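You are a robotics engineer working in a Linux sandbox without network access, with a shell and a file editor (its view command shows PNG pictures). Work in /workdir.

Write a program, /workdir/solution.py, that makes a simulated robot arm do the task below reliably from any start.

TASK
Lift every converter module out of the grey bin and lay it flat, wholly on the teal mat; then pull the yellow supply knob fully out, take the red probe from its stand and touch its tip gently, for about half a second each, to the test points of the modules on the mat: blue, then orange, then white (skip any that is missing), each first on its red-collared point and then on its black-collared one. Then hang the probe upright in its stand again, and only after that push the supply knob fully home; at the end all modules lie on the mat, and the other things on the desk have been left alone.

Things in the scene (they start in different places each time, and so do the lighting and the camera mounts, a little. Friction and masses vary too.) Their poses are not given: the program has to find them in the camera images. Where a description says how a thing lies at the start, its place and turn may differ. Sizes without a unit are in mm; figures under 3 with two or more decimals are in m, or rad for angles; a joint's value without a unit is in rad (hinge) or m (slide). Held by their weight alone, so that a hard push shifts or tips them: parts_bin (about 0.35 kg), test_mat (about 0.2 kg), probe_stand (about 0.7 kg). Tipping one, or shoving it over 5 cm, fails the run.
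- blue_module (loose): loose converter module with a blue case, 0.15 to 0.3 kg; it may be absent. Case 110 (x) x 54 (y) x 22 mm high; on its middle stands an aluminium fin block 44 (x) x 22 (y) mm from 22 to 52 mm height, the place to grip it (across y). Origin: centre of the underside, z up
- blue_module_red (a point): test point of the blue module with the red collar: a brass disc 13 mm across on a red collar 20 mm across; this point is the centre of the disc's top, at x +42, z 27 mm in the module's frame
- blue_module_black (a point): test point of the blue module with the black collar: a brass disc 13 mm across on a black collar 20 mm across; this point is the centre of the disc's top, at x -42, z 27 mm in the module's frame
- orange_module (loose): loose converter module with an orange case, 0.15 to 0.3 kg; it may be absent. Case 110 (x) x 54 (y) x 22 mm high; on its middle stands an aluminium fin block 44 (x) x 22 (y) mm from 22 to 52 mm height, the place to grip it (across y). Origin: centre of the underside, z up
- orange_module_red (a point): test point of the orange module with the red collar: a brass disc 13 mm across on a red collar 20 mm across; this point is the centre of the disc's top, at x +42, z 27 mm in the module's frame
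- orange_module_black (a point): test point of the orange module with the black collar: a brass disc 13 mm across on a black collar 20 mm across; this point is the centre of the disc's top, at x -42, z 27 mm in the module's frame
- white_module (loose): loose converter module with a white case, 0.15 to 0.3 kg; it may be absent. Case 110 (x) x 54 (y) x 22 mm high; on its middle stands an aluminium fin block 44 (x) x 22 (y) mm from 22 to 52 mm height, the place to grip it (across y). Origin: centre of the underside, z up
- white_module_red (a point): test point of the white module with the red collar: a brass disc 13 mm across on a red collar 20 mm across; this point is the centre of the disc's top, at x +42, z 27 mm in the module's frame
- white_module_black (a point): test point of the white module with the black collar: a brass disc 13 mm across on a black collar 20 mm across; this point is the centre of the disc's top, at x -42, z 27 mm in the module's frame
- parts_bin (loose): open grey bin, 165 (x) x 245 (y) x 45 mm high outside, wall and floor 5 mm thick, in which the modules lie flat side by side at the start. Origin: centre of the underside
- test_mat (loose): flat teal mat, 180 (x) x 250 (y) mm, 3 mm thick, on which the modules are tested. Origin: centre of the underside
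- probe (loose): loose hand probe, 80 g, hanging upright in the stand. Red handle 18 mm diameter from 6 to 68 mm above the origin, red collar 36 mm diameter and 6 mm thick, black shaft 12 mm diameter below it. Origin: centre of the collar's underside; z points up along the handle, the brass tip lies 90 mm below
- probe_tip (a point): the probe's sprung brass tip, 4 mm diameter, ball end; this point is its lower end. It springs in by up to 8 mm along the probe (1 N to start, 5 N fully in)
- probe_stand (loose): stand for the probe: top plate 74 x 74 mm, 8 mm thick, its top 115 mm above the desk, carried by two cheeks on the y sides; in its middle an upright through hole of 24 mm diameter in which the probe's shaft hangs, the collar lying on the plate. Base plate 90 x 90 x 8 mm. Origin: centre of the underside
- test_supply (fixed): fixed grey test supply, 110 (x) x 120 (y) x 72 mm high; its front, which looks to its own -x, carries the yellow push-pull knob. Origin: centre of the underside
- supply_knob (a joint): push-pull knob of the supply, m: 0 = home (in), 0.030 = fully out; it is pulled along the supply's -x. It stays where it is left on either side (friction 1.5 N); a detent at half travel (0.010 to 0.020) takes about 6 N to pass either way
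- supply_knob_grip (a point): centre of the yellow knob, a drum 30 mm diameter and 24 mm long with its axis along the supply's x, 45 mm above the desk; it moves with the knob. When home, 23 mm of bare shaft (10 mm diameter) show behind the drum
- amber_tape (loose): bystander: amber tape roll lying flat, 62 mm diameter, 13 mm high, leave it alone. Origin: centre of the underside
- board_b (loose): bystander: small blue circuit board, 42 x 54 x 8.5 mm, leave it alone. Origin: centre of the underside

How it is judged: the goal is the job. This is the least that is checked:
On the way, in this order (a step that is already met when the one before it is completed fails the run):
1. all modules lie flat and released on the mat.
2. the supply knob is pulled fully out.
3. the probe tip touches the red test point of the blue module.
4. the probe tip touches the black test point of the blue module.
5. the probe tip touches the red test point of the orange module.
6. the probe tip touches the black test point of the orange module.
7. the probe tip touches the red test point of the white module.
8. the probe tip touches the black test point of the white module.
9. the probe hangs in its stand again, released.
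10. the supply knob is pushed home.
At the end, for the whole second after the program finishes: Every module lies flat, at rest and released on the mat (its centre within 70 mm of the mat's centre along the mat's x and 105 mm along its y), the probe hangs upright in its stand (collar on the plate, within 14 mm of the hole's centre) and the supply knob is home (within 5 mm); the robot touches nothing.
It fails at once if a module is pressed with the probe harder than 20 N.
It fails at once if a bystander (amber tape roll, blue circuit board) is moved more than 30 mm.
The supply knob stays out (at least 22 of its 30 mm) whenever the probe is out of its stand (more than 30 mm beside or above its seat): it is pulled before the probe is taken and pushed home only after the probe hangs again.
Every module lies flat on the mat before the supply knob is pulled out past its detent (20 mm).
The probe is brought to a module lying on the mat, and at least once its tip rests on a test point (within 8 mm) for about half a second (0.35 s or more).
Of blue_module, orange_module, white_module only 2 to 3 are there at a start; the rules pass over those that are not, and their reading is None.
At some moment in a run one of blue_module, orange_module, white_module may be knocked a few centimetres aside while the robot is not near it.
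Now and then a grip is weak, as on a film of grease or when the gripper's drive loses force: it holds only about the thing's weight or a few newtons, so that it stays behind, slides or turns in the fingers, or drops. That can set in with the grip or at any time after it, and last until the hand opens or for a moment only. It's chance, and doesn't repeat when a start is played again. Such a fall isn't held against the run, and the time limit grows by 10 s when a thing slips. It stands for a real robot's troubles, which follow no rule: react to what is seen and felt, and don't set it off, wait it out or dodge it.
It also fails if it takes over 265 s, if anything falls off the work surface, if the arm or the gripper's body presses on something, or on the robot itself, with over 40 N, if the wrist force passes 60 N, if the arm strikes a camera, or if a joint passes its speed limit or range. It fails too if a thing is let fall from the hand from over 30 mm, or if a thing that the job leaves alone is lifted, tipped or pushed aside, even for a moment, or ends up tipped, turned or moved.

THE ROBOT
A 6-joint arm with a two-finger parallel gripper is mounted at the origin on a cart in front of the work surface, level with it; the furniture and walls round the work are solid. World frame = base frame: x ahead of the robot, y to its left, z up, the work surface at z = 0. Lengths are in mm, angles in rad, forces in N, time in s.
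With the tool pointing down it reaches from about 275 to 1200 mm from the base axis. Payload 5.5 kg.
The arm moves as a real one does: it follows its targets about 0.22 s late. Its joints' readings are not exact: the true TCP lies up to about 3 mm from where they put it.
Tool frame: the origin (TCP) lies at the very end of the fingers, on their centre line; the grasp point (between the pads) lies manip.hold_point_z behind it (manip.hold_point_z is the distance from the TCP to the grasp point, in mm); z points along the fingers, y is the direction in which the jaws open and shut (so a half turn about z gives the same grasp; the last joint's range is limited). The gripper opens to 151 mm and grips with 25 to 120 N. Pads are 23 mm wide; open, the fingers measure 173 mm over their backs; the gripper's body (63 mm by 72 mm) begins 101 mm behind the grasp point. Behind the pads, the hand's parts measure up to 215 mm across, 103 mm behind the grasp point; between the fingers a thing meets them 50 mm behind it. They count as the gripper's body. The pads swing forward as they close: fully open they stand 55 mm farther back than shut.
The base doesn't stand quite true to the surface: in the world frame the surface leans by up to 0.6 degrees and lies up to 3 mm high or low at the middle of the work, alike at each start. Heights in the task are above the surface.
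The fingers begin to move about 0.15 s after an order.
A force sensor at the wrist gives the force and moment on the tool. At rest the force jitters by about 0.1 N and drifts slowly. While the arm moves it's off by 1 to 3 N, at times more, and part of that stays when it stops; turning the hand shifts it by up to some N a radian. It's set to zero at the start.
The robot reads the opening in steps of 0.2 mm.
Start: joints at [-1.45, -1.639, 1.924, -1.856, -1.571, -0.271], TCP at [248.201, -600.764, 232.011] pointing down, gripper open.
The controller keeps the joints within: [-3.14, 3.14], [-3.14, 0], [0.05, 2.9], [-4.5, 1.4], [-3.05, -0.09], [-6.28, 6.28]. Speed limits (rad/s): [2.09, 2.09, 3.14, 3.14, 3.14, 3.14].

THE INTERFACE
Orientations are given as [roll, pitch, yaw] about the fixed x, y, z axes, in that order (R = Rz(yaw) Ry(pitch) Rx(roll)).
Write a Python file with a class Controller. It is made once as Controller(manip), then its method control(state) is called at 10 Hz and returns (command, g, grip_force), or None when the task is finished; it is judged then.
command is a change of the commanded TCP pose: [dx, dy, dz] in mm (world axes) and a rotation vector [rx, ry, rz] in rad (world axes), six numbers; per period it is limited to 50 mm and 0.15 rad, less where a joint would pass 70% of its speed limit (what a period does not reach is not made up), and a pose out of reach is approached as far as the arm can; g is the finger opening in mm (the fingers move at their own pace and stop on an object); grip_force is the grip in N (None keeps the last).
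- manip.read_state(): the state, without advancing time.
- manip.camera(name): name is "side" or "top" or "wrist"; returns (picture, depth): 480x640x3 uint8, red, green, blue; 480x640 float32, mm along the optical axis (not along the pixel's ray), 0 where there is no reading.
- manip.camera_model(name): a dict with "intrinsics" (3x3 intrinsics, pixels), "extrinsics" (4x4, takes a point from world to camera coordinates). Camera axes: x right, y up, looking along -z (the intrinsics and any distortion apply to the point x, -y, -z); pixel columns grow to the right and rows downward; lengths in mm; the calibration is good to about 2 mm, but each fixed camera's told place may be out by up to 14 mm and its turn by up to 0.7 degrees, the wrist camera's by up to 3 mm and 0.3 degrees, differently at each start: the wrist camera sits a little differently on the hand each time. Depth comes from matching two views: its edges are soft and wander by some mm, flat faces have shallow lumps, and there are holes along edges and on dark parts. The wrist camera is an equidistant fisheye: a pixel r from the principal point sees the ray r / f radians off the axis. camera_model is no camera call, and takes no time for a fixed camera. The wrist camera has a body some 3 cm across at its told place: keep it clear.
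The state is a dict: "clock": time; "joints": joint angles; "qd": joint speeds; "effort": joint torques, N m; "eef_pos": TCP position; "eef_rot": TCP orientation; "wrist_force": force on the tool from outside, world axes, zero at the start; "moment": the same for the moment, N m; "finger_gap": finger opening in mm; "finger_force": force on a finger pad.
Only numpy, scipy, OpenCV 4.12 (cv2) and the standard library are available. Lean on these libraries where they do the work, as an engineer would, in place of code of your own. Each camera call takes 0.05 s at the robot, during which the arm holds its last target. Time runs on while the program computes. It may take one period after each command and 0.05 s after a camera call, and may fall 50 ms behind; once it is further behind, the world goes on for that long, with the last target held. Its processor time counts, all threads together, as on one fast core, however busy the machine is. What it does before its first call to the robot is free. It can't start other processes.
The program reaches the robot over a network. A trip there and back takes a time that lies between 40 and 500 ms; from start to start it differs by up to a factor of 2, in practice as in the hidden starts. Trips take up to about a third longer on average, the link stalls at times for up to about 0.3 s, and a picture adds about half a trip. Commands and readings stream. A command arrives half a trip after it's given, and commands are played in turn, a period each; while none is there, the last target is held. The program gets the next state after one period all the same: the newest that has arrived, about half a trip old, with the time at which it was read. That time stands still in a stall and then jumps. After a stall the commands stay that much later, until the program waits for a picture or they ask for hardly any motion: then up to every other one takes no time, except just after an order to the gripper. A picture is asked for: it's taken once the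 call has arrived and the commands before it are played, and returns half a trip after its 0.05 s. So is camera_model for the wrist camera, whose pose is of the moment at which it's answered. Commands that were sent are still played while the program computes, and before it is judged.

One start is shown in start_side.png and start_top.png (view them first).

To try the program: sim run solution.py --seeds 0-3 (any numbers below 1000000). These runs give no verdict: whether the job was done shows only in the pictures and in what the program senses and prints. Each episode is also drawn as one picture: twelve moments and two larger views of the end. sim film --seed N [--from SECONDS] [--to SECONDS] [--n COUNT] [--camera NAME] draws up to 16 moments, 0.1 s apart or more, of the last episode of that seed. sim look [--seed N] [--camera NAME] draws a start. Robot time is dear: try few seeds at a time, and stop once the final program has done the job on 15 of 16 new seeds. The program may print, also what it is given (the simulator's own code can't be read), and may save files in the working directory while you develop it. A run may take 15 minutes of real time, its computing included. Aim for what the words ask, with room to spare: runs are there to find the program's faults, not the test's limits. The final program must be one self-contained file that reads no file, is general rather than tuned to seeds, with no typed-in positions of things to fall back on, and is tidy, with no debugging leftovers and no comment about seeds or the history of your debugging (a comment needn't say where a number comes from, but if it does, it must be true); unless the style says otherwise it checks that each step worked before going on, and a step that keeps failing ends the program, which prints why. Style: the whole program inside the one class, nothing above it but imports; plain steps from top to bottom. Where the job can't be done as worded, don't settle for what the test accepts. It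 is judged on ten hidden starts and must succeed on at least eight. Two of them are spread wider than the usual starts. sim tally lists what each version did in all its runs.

View /workdir/start_side.png

View /workdir/start_top.png

```bash
cd /workdir; ls -la; sim --help; sim run --help; sim look --help; sim film --help; nproc; python3 -V
```

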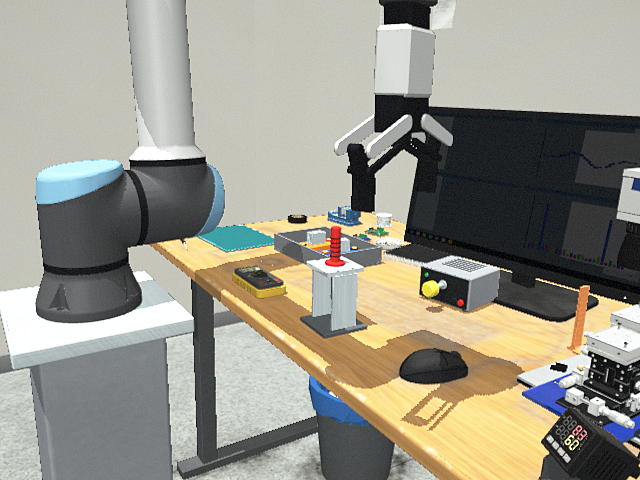

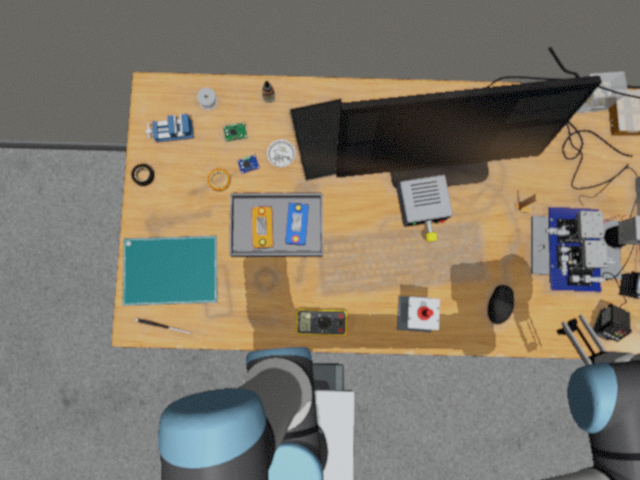

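```text
total 1012
drwxr-xr-x  3 agent agent   4096 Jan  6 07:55 .
drwxr-xr-x 23 root  root    4096 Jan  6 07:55 ..
drwxr-xr-x  2 agent agent   4096 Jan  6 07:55 pics
-rw-r--r--  1 agent agent 543563 Jan  1  1970 start_side.png
-rw-r--r--  1 agent agent 475221 Jan  1  1970 start_top.png
usage: sim [-h] {run,look,film,tally} ...

positional arguments:
  {run,look,film,tally}

options:
  -h, --help            show this help message and exit
usage: sim run [-h] [--seeds SEEDS] [--film] program

positional arguments:
  program

options:
  -h, --help     show this help message and exit
  --seeds SEEDS
  --film
usage: sim look [-h] [--seed SEED] [--camera CAMERA]

options:
  -h, --help       show this help message and exit
  --seed SEED
  --camera CAMERA
usage: sim film [-h] [--seed SEED] [--from START] [--to STOP] [--n N]
                [--camera CAMERA]

options:
  -h, --help       show this help message and exit
  --seed SEED
  --from START
  --to STOP
  --n N
  --camera CAMERA
4
Python 3.13.15
```

```bash
cd /workdir; for s in 1 2 3 4 5 6; do sim look --seed $s --camera top; done; sim look --seed 1 --camera wrist; ls pics; sim tally
cat > cap.py <<'E'
import numpy as np, pickle, time
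class Controller:
    def __init__(s, m):
        s.m=m
        print([a for a in dir(m) if not a.startswith('_')], m.hold_point_z)
        st=m.read_state(); print(st)
        d={'st':st}
        for c in ['top','side','wrist']:
            d[c]=(m.camera(c), m.camera_model(c)); print(c,d[c][1], m.read_state()['clock'])
        pickle.dump(d,open('cap_%d.pkl'%int(time.time()*10),'wb'))
    def control(s, st):
        return None
E
sim run cap.py --seeds 0-1; ls
```

```text
picture: /workdir/pics/look_1.png
picture: /workdir/pics/look_2.png
picture: /workdir/pics/look_3.png
picture: /workdir/pics/look_4.png
picture: /workdir/pics/look_5.png
picture: /workdir/pics/look_6.png
picture: /workdir/pics/look_7.png
look_1.png
look_2.png
look_3.png
look_4.png
look_5.png
look_6.png
look_7.png
no runs yet
seed 0: ran (1.72 s)
  peaks (forces smoothed over 0.04 s; joint_speed as a share of its limit): {'wrist_N': 0.04, 'joint_speed': 0.0}
  printed:
    ['Unreachable', 'camera', 'camera_model', 'hold_point_z', 'read_state'] 18.0
    {'clock': 0.0, 'joints': array([-1.45000724, -1.63870376,  1.92421373, -1.8562974 , -1.57080102,
           -0.27101863]), 'qd': array([ 2.93275251e-04, -3.64736307e-04, -1.02525851e-03, -9.92210452e-05,
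           -5.19437747e-04, -1.13634232e-04]), 'effort': array([ 1.50393656e-01, -3.98437763e+01, -4.72513479e+01, -4.54945240e+00,
            2.96210389e-03,  2.86290642e-03]), 'eef_pos': array([ 248.19504997, -600.75682523,  232.00374757]), 'eef_rot': array([ 3.14159051e+00,  9.82401275e-06, -1.17898861e+00]), 'wrist_force': array([0., 0., 0.]), 'moment': array([-6.73817462e-05, -9.48082696e-04,  5.73505083e-04]), 'finger_force': 0.0, 'finger_gap': 150.72}
    top {'intrinsics': array([[527.7795866 ,   0.        , 308.53329089],
           [  0.        , 527.7795866 , 244.36345476],
           [  0.        ,   0.        ,   1.        ]]), 'extrinsics': array([[-3.06615826e-03, -9.99995190e-01,  4.68220760e-04,
            -9.28952193e+00],
           [ 9.88413836e-01, -2.95959303e-03,  1.51754176e-01,
            -5.49716323e+02],
           [-1.51752060e-01,  9.28098196e-04,  9.88418156e-01,
            -1.33089402e+03],
           [ 0.00000000e+00,  0.00000000e+00,  0.00000000e+00,
             1.00000000e+00]])} 0.0917
    side {'intrinsics': array([[564.58025742,   0.        , 323.31930201],
           [  0.        , 564.58025742, 235.21850207],
           [  0.        ,   0.        ,   1.        ]]), 'extrinsics': array([[ 8.17369333e-01, -5.75119846e-01, -3.38309941e-02,
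            -4.43756789e+02],
           [ 1.62407867e-01,  1.73679538e-01,  9.71318229e-01,
            -1.67927649e+02],
           [-5.52748639e-01, -7.99420153e-01,  2.35364316e-01,
            -1.07867043e+03],
           [ 0.00000000e+00,  0.00000000e+00,  0.00000000e+00,
             1.00000000e+00]])} 0.2083
    wrist {'intrinsics': array([[429.62203294,   0.        , 320.862592  ],
           [  0.        , 429.62203294, 240.8103111 ],
           [  0.        ,   0.        ,   1.        ]]), 'extrinsics': array([[-9.24074248e-01, -3.82210955e-01, -1.25286654e-03,
            -1.15086371e+01],
           [ 3.60815817e-01, -8.71256319e-01, -3.32752720e-01,
            -5.46426210e+02],
           [ 1.26090167e-01, -3.07940274e-01,  9.43013286e-01,
            -6.76448083e+02],
           [ 0.00000000e+00,  0.00000000e+00,  0.00000000e+00,
             1.00000000e+00]])} 0.4
seed 1: ran (1.72 s)
  peaks (forces smoothed over 0.04 s; joint_speed as a share of its limit): {'wrist_N': 0.04, 'joint_speed': 0.0}
  printed:
    ['Unreachable', 'camera', 'camera_model', 'hold_point_z', 'read_state'] 18.0
    {'clock': 0.0, 'joints': array([-1.44999851, -1.63869576,  1.92420156, -1.85630609, -1.57079856,
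           -0.27099555]), 'qd': array([-3.64563319e-04,  9.89940054e-05, -8.84952886e-04,  2.57105010e-04,
            1.31112165e-03,  7.16406973e-04]), 'effort': array([ 1.51941808e-01, -3.98531379e+01, -4.72478144e+01, -4.54839218e+00,
            1.08511416e-02,  6.65545523e-03]), 'eef_pos': array([ 248.20255981, -600.76516445,  232.00790891]), 'eef_rot': array([ 3.14158944e+00, -3.22427456e-06, -1.17900296e+00]), 'wrist_force': array([0., 0., 0.]), 'moment': array([0.01098882, 0.00732546, 0.00414071]), 'finger_force': 0.0, 'finger_gap': 150.72}
    top {'intrinsics': array([[527.7795866 ,   0.        , 308.53329089],
           [  0.        , 527.7795866 , 244.36345476],
           [  0.        ,   0.        ,   1.        ]]), 'extrinsics': array([[-1.88698912e-02, -9.99819655e-01, -2.14095850e-03,
            -8.11601740e+00],
           [ 9.91577546e-01, -1.89886734e-02,  1.28114794e-01,
            -5.06556290e+02],
           [-1.28132343e-01,  2.94585853e-04,  9.91757035e-01,
            -1.33423312e+03],
           [ 0.00000000e+00,  0.00000000e+00,  0.00000000e+00,
             1.00000000e+00]])} 0.1
    side {'intrinsics': array([[564.58025742,   0.        , 323.31930201],
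           [  0.        , 564.58025742, 235.21850207],
           [  0.        ,   0.        ,   1.        ]]), 'extrinsics': array([[ 8.20564864e-01, -5.71313578e-01, -1.65559263e-02,
            -4.57852971e+02],
           [ 1.67085478e-01,  2.12078600e-01,  9.62862976e-01,
            -1.48825867e+02],
           [-5.46585535e-01, -7.92857782e-01,  2.69482450e-01,
            -1.07738066e+03],
           [ 0.00000000e+00,  0.00000000e+00,  0.00000000e+00,
             1.00000000e+00]])} 0.225
    wrist {'intrinsics': array([[429.62203294,   0.        , 320.862592  ],
           [  0.        , 429.62203294, 240.8103111 ],
           [  0.        ,   0.        ,   1.        ]]), 'extrinsics': array([[-9.24074231e-01, -3.82210997e-01, -1.25286102e-03,
            -1.15113255e+01],
           [ 3.60815857e-01, -8.71256310e-01, -3.32752702e-01,
            -5.46425247e+02],
           [ 1.26090179e-01, -3.07940249e-01,  9.43013292e-01,
            -6.76450810e+02],
           [ 0.00000000e+00,  0.00000000e+00,  0.00000000e+00,
             1.00000000e+00]])} 0.4
2 run
cap.py
cap_17992223292.pkl
cap_17992223297.pkl
pics
start_side.png
start_top.png
```

```bash
cd /workdir; python3 -c "
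import cv2,numpy as np
im=[cv2.imread(f'pics/look_{i}.png') for i in range(1,7)]
print(im[0].shape)
cv2.imwrite('m.png',np.vstack([np.hstack(im[i:i+2]) for i in (0,2,4)]))
"; python3 -c "import matplotlib; print(matplotlib.__version__)"; ls pics
```

View /workdir/m.png

View /workdir/pics/look_7.png

```text
(480, 640, 3)
look_1.png
look_2.png
look_3.png
look_4.png
look_5.png
look_6.png
look_7.png
Traceback (most recent call last):
  File "<string>", line 1, in <module>
    import matplotlib; print(matplotlib.__version__)
    ^^^^^^^^^^^^^^^^^
ModuleNotFoundError: No module named 'matplotlib'
```

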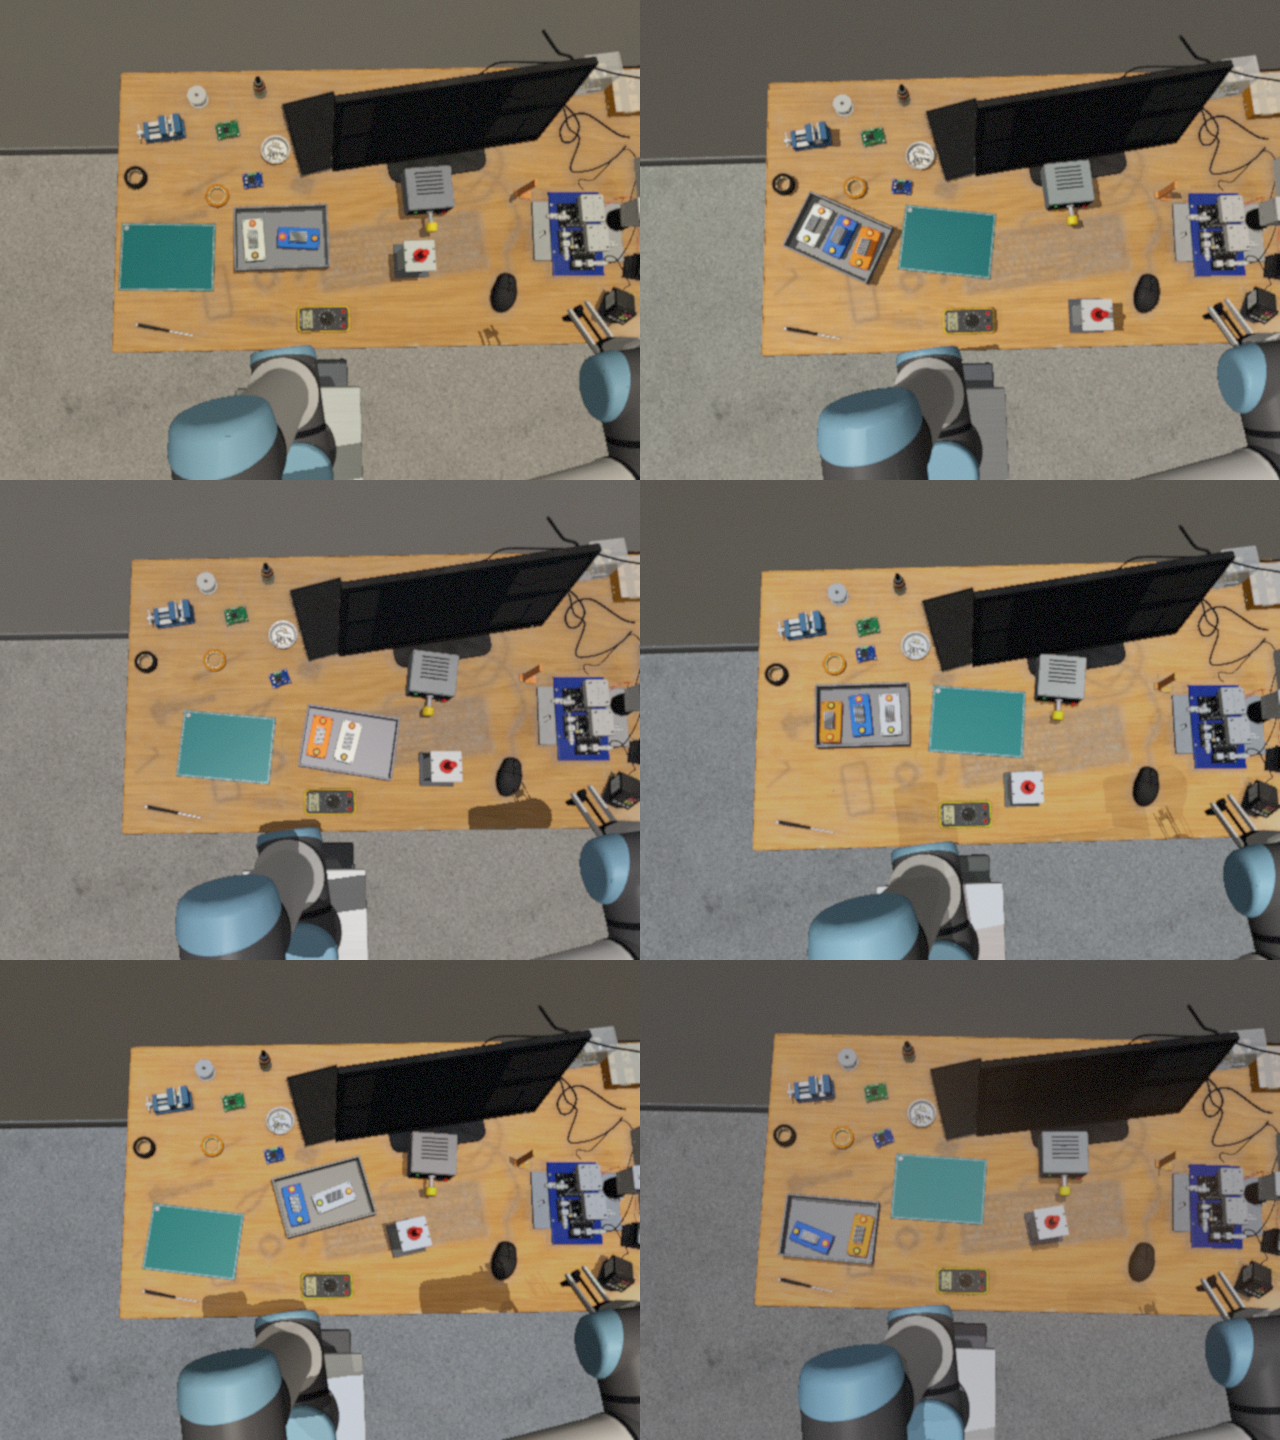

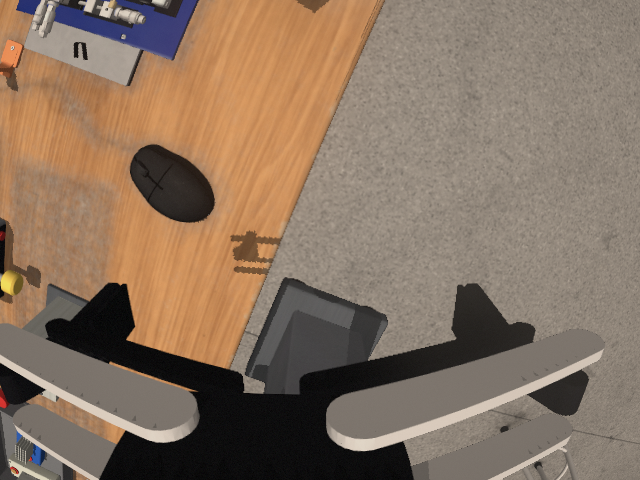

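```bash
cd /workdir; cat > lib.py <<'E'
import numpy as np, cv2, pickle, glob
from scipy.spatial.transform import Rotation as Rot
def cloud(dep, cm, fish):
    K=cm['intrinsics']; T=np.linalg.inv(cm['extrinsics'])
    v,u=np.mgrid[:480,:640]; x=(u-K[0,2])/K[0,0]; y=(v-K[1,2])/K[1,1]
    if fish:
        r=np.hypot(x,y)+1e-9; s=np.tan(r)/r; x=x*s;y=y*s
    P=np.stack([x*dep,-y*dep,-dep],-1)
    return P@T[:3,:3].T+T[:3,3]
def hcol(z,lo,hi,ok):
    im=cv2.applyColorMap(np.clip((z-lo)/(hi-lo)*255,0,255).astype(np.uint8),cv2.COLORMAP_TURBO); im[~ok]=0; return im
E
python3 -c "
from lib import *
np.set_printoptions(suppress=True,precision=3)
rows=[]
for f in sorted(glob.glob('cap_*.pkl')):
    d=pickle.load(open(f,'rb'))
    for c in ['top','side','wrist']:
        print(c,np.linalg.inv(d[c][1]['extrinsics'])[:3,3])
    st=d['st'];R=Rot.from_euler('xyz',st['eef_rot']).as_matrix();T=np.linalg.inv(d['wrist'][1]['extrinsics'])
    print(R.T@T[:3,:3], R.T@(T[:3,3]-st['eef_pos']))
(im,dep),cm=d['top'];P=cloud(dep,cm,0)
for n,(u,v) in dict(monTL=(335,100),monTR=(585,65),monbl=(340,165),supply=(428,200),knob=(432,227),stand=(412,262),mat=(168,257),bin=(280,255),cornerL=(120,345),far=(125,80),mouse=(503,292),rig=(590,230),post=(530,186),tab=(300,110),mm=(322,318)).items(): print(n,P[v,u])
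a=np.hstack([im[...,::-1],hcol(P[...,2],-20,130,dep>0)])
b=hcol(P[...,2],0,600,dep>0)
(im,dep),cm=d['wrist'];P=cloud(dep,cm,1)
cv2.imwrite('m.png',np.vstack([a,np.hstack([b,hcol(P[...,2],-20,60,dep>0)])]))
"
```

View /workdir/m.png

```text
top [ 331.178  -17.34  1388.115]
side [ -188.316 -1084.224   426.054]
wrist [ 271.815 -688.783  456.063]
[[ 0.     0.943  0.333]
 [ 1.    -0.001  0.001]
 [ 0.001  0.333 -0.943]] [  90.365   11.786 -224.055]
top [ 341.353   -9.681 1398.906]
side [ -206.248 -1088.359   401.979]
wrist [ 271.818 -688.782  456.06 ]
[[ 0.     0.943  0.333]
 [ 1.    -0.001  0.001]
 [ 0.001  0.333 -0.943]] [  90.373   11.781 -224.057]
monTL [961.185 -85.897   7.989]
monTR [1031.614 -756.333   68.808]
monbl [767.301 -96.224  28.872]
supply [ 659.31  -318.665   74.125]
knob [ 595.645 -335.193   36.63 ]
stand [ 506.517 -284.956    9.88 ]
mat [521.528 361.304  12.084]
bin [525.661  64.593  14.479]
cornerL [ 341.353   -9.681 1398.906]
far [1040.157  515.057  -29.123]
mouse [ 426.464 -521.267   10.258]
rig [ 570.478 -701.276  125.195]
post [ 715.524 -615.91    -0.365]
tab [932.563  11.548   7.041]
mm [359.934 -44.81   36.489]
```

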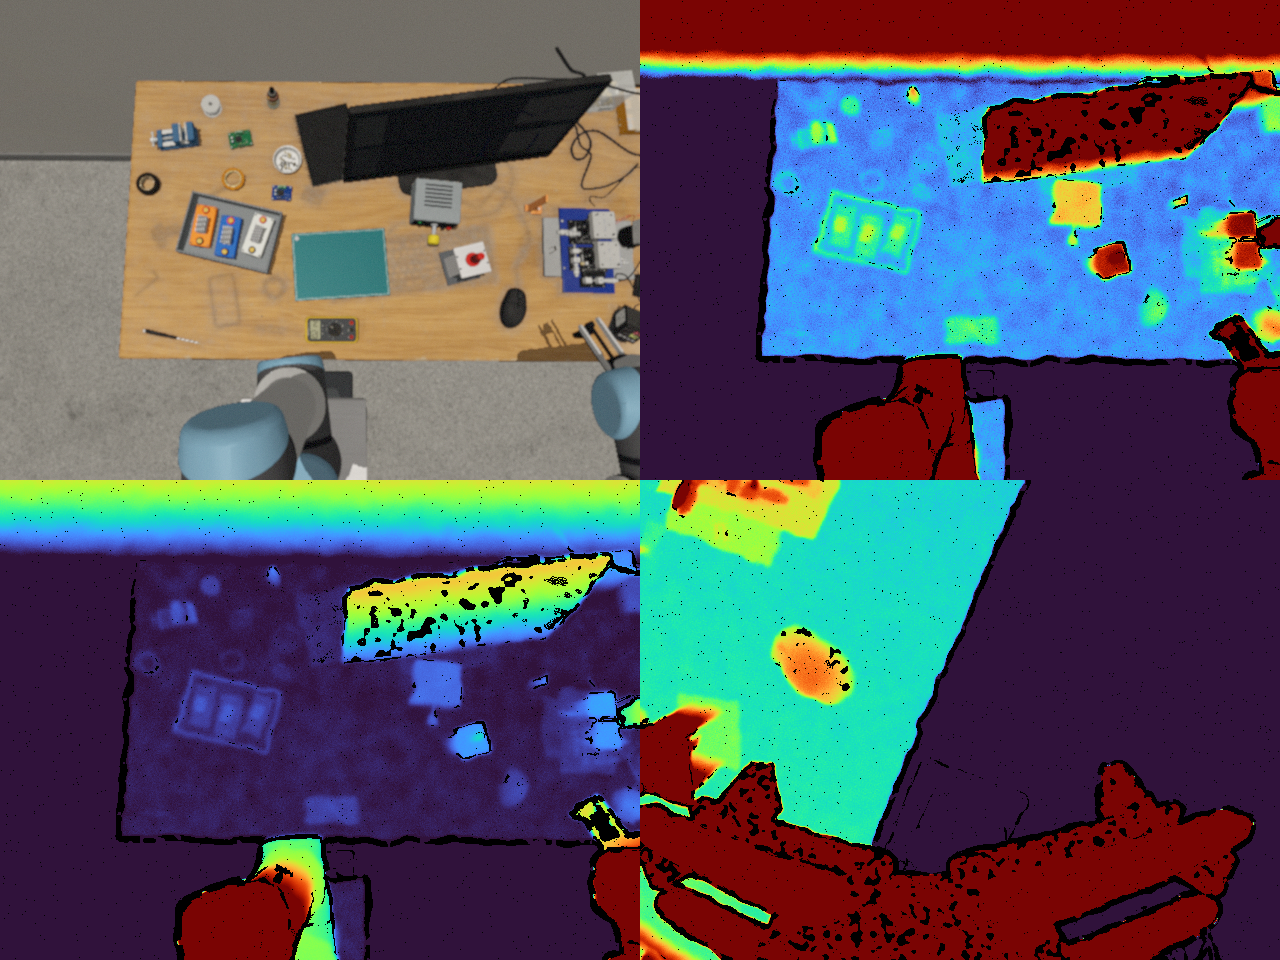

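```bash
cd /workdir; rm pics/*; for s in $(seq 10 39); do sim look --seed $s --camera top >/dev/null; done; ls pics | head -3; python3 -c "
import cv2,numpy as np,glob
fs=sorted(glob.glob('pics/look_*.png'),key=lambda f:int(f.split('_')[1][:-4]))
im=[cv2.imread(f)[130:370,90:560] for f in fs]
for k in range(2):
  cv2.imwrite(f'm{k}.png',np.vstack([np.hstack(im[i:i+3]) for i in range(15*k,15*k+15,3)]))
"
```

View /workdir/m0.png

View /workdir/m1.png

```text
look_10.png
look_11.png
look_12.png
```

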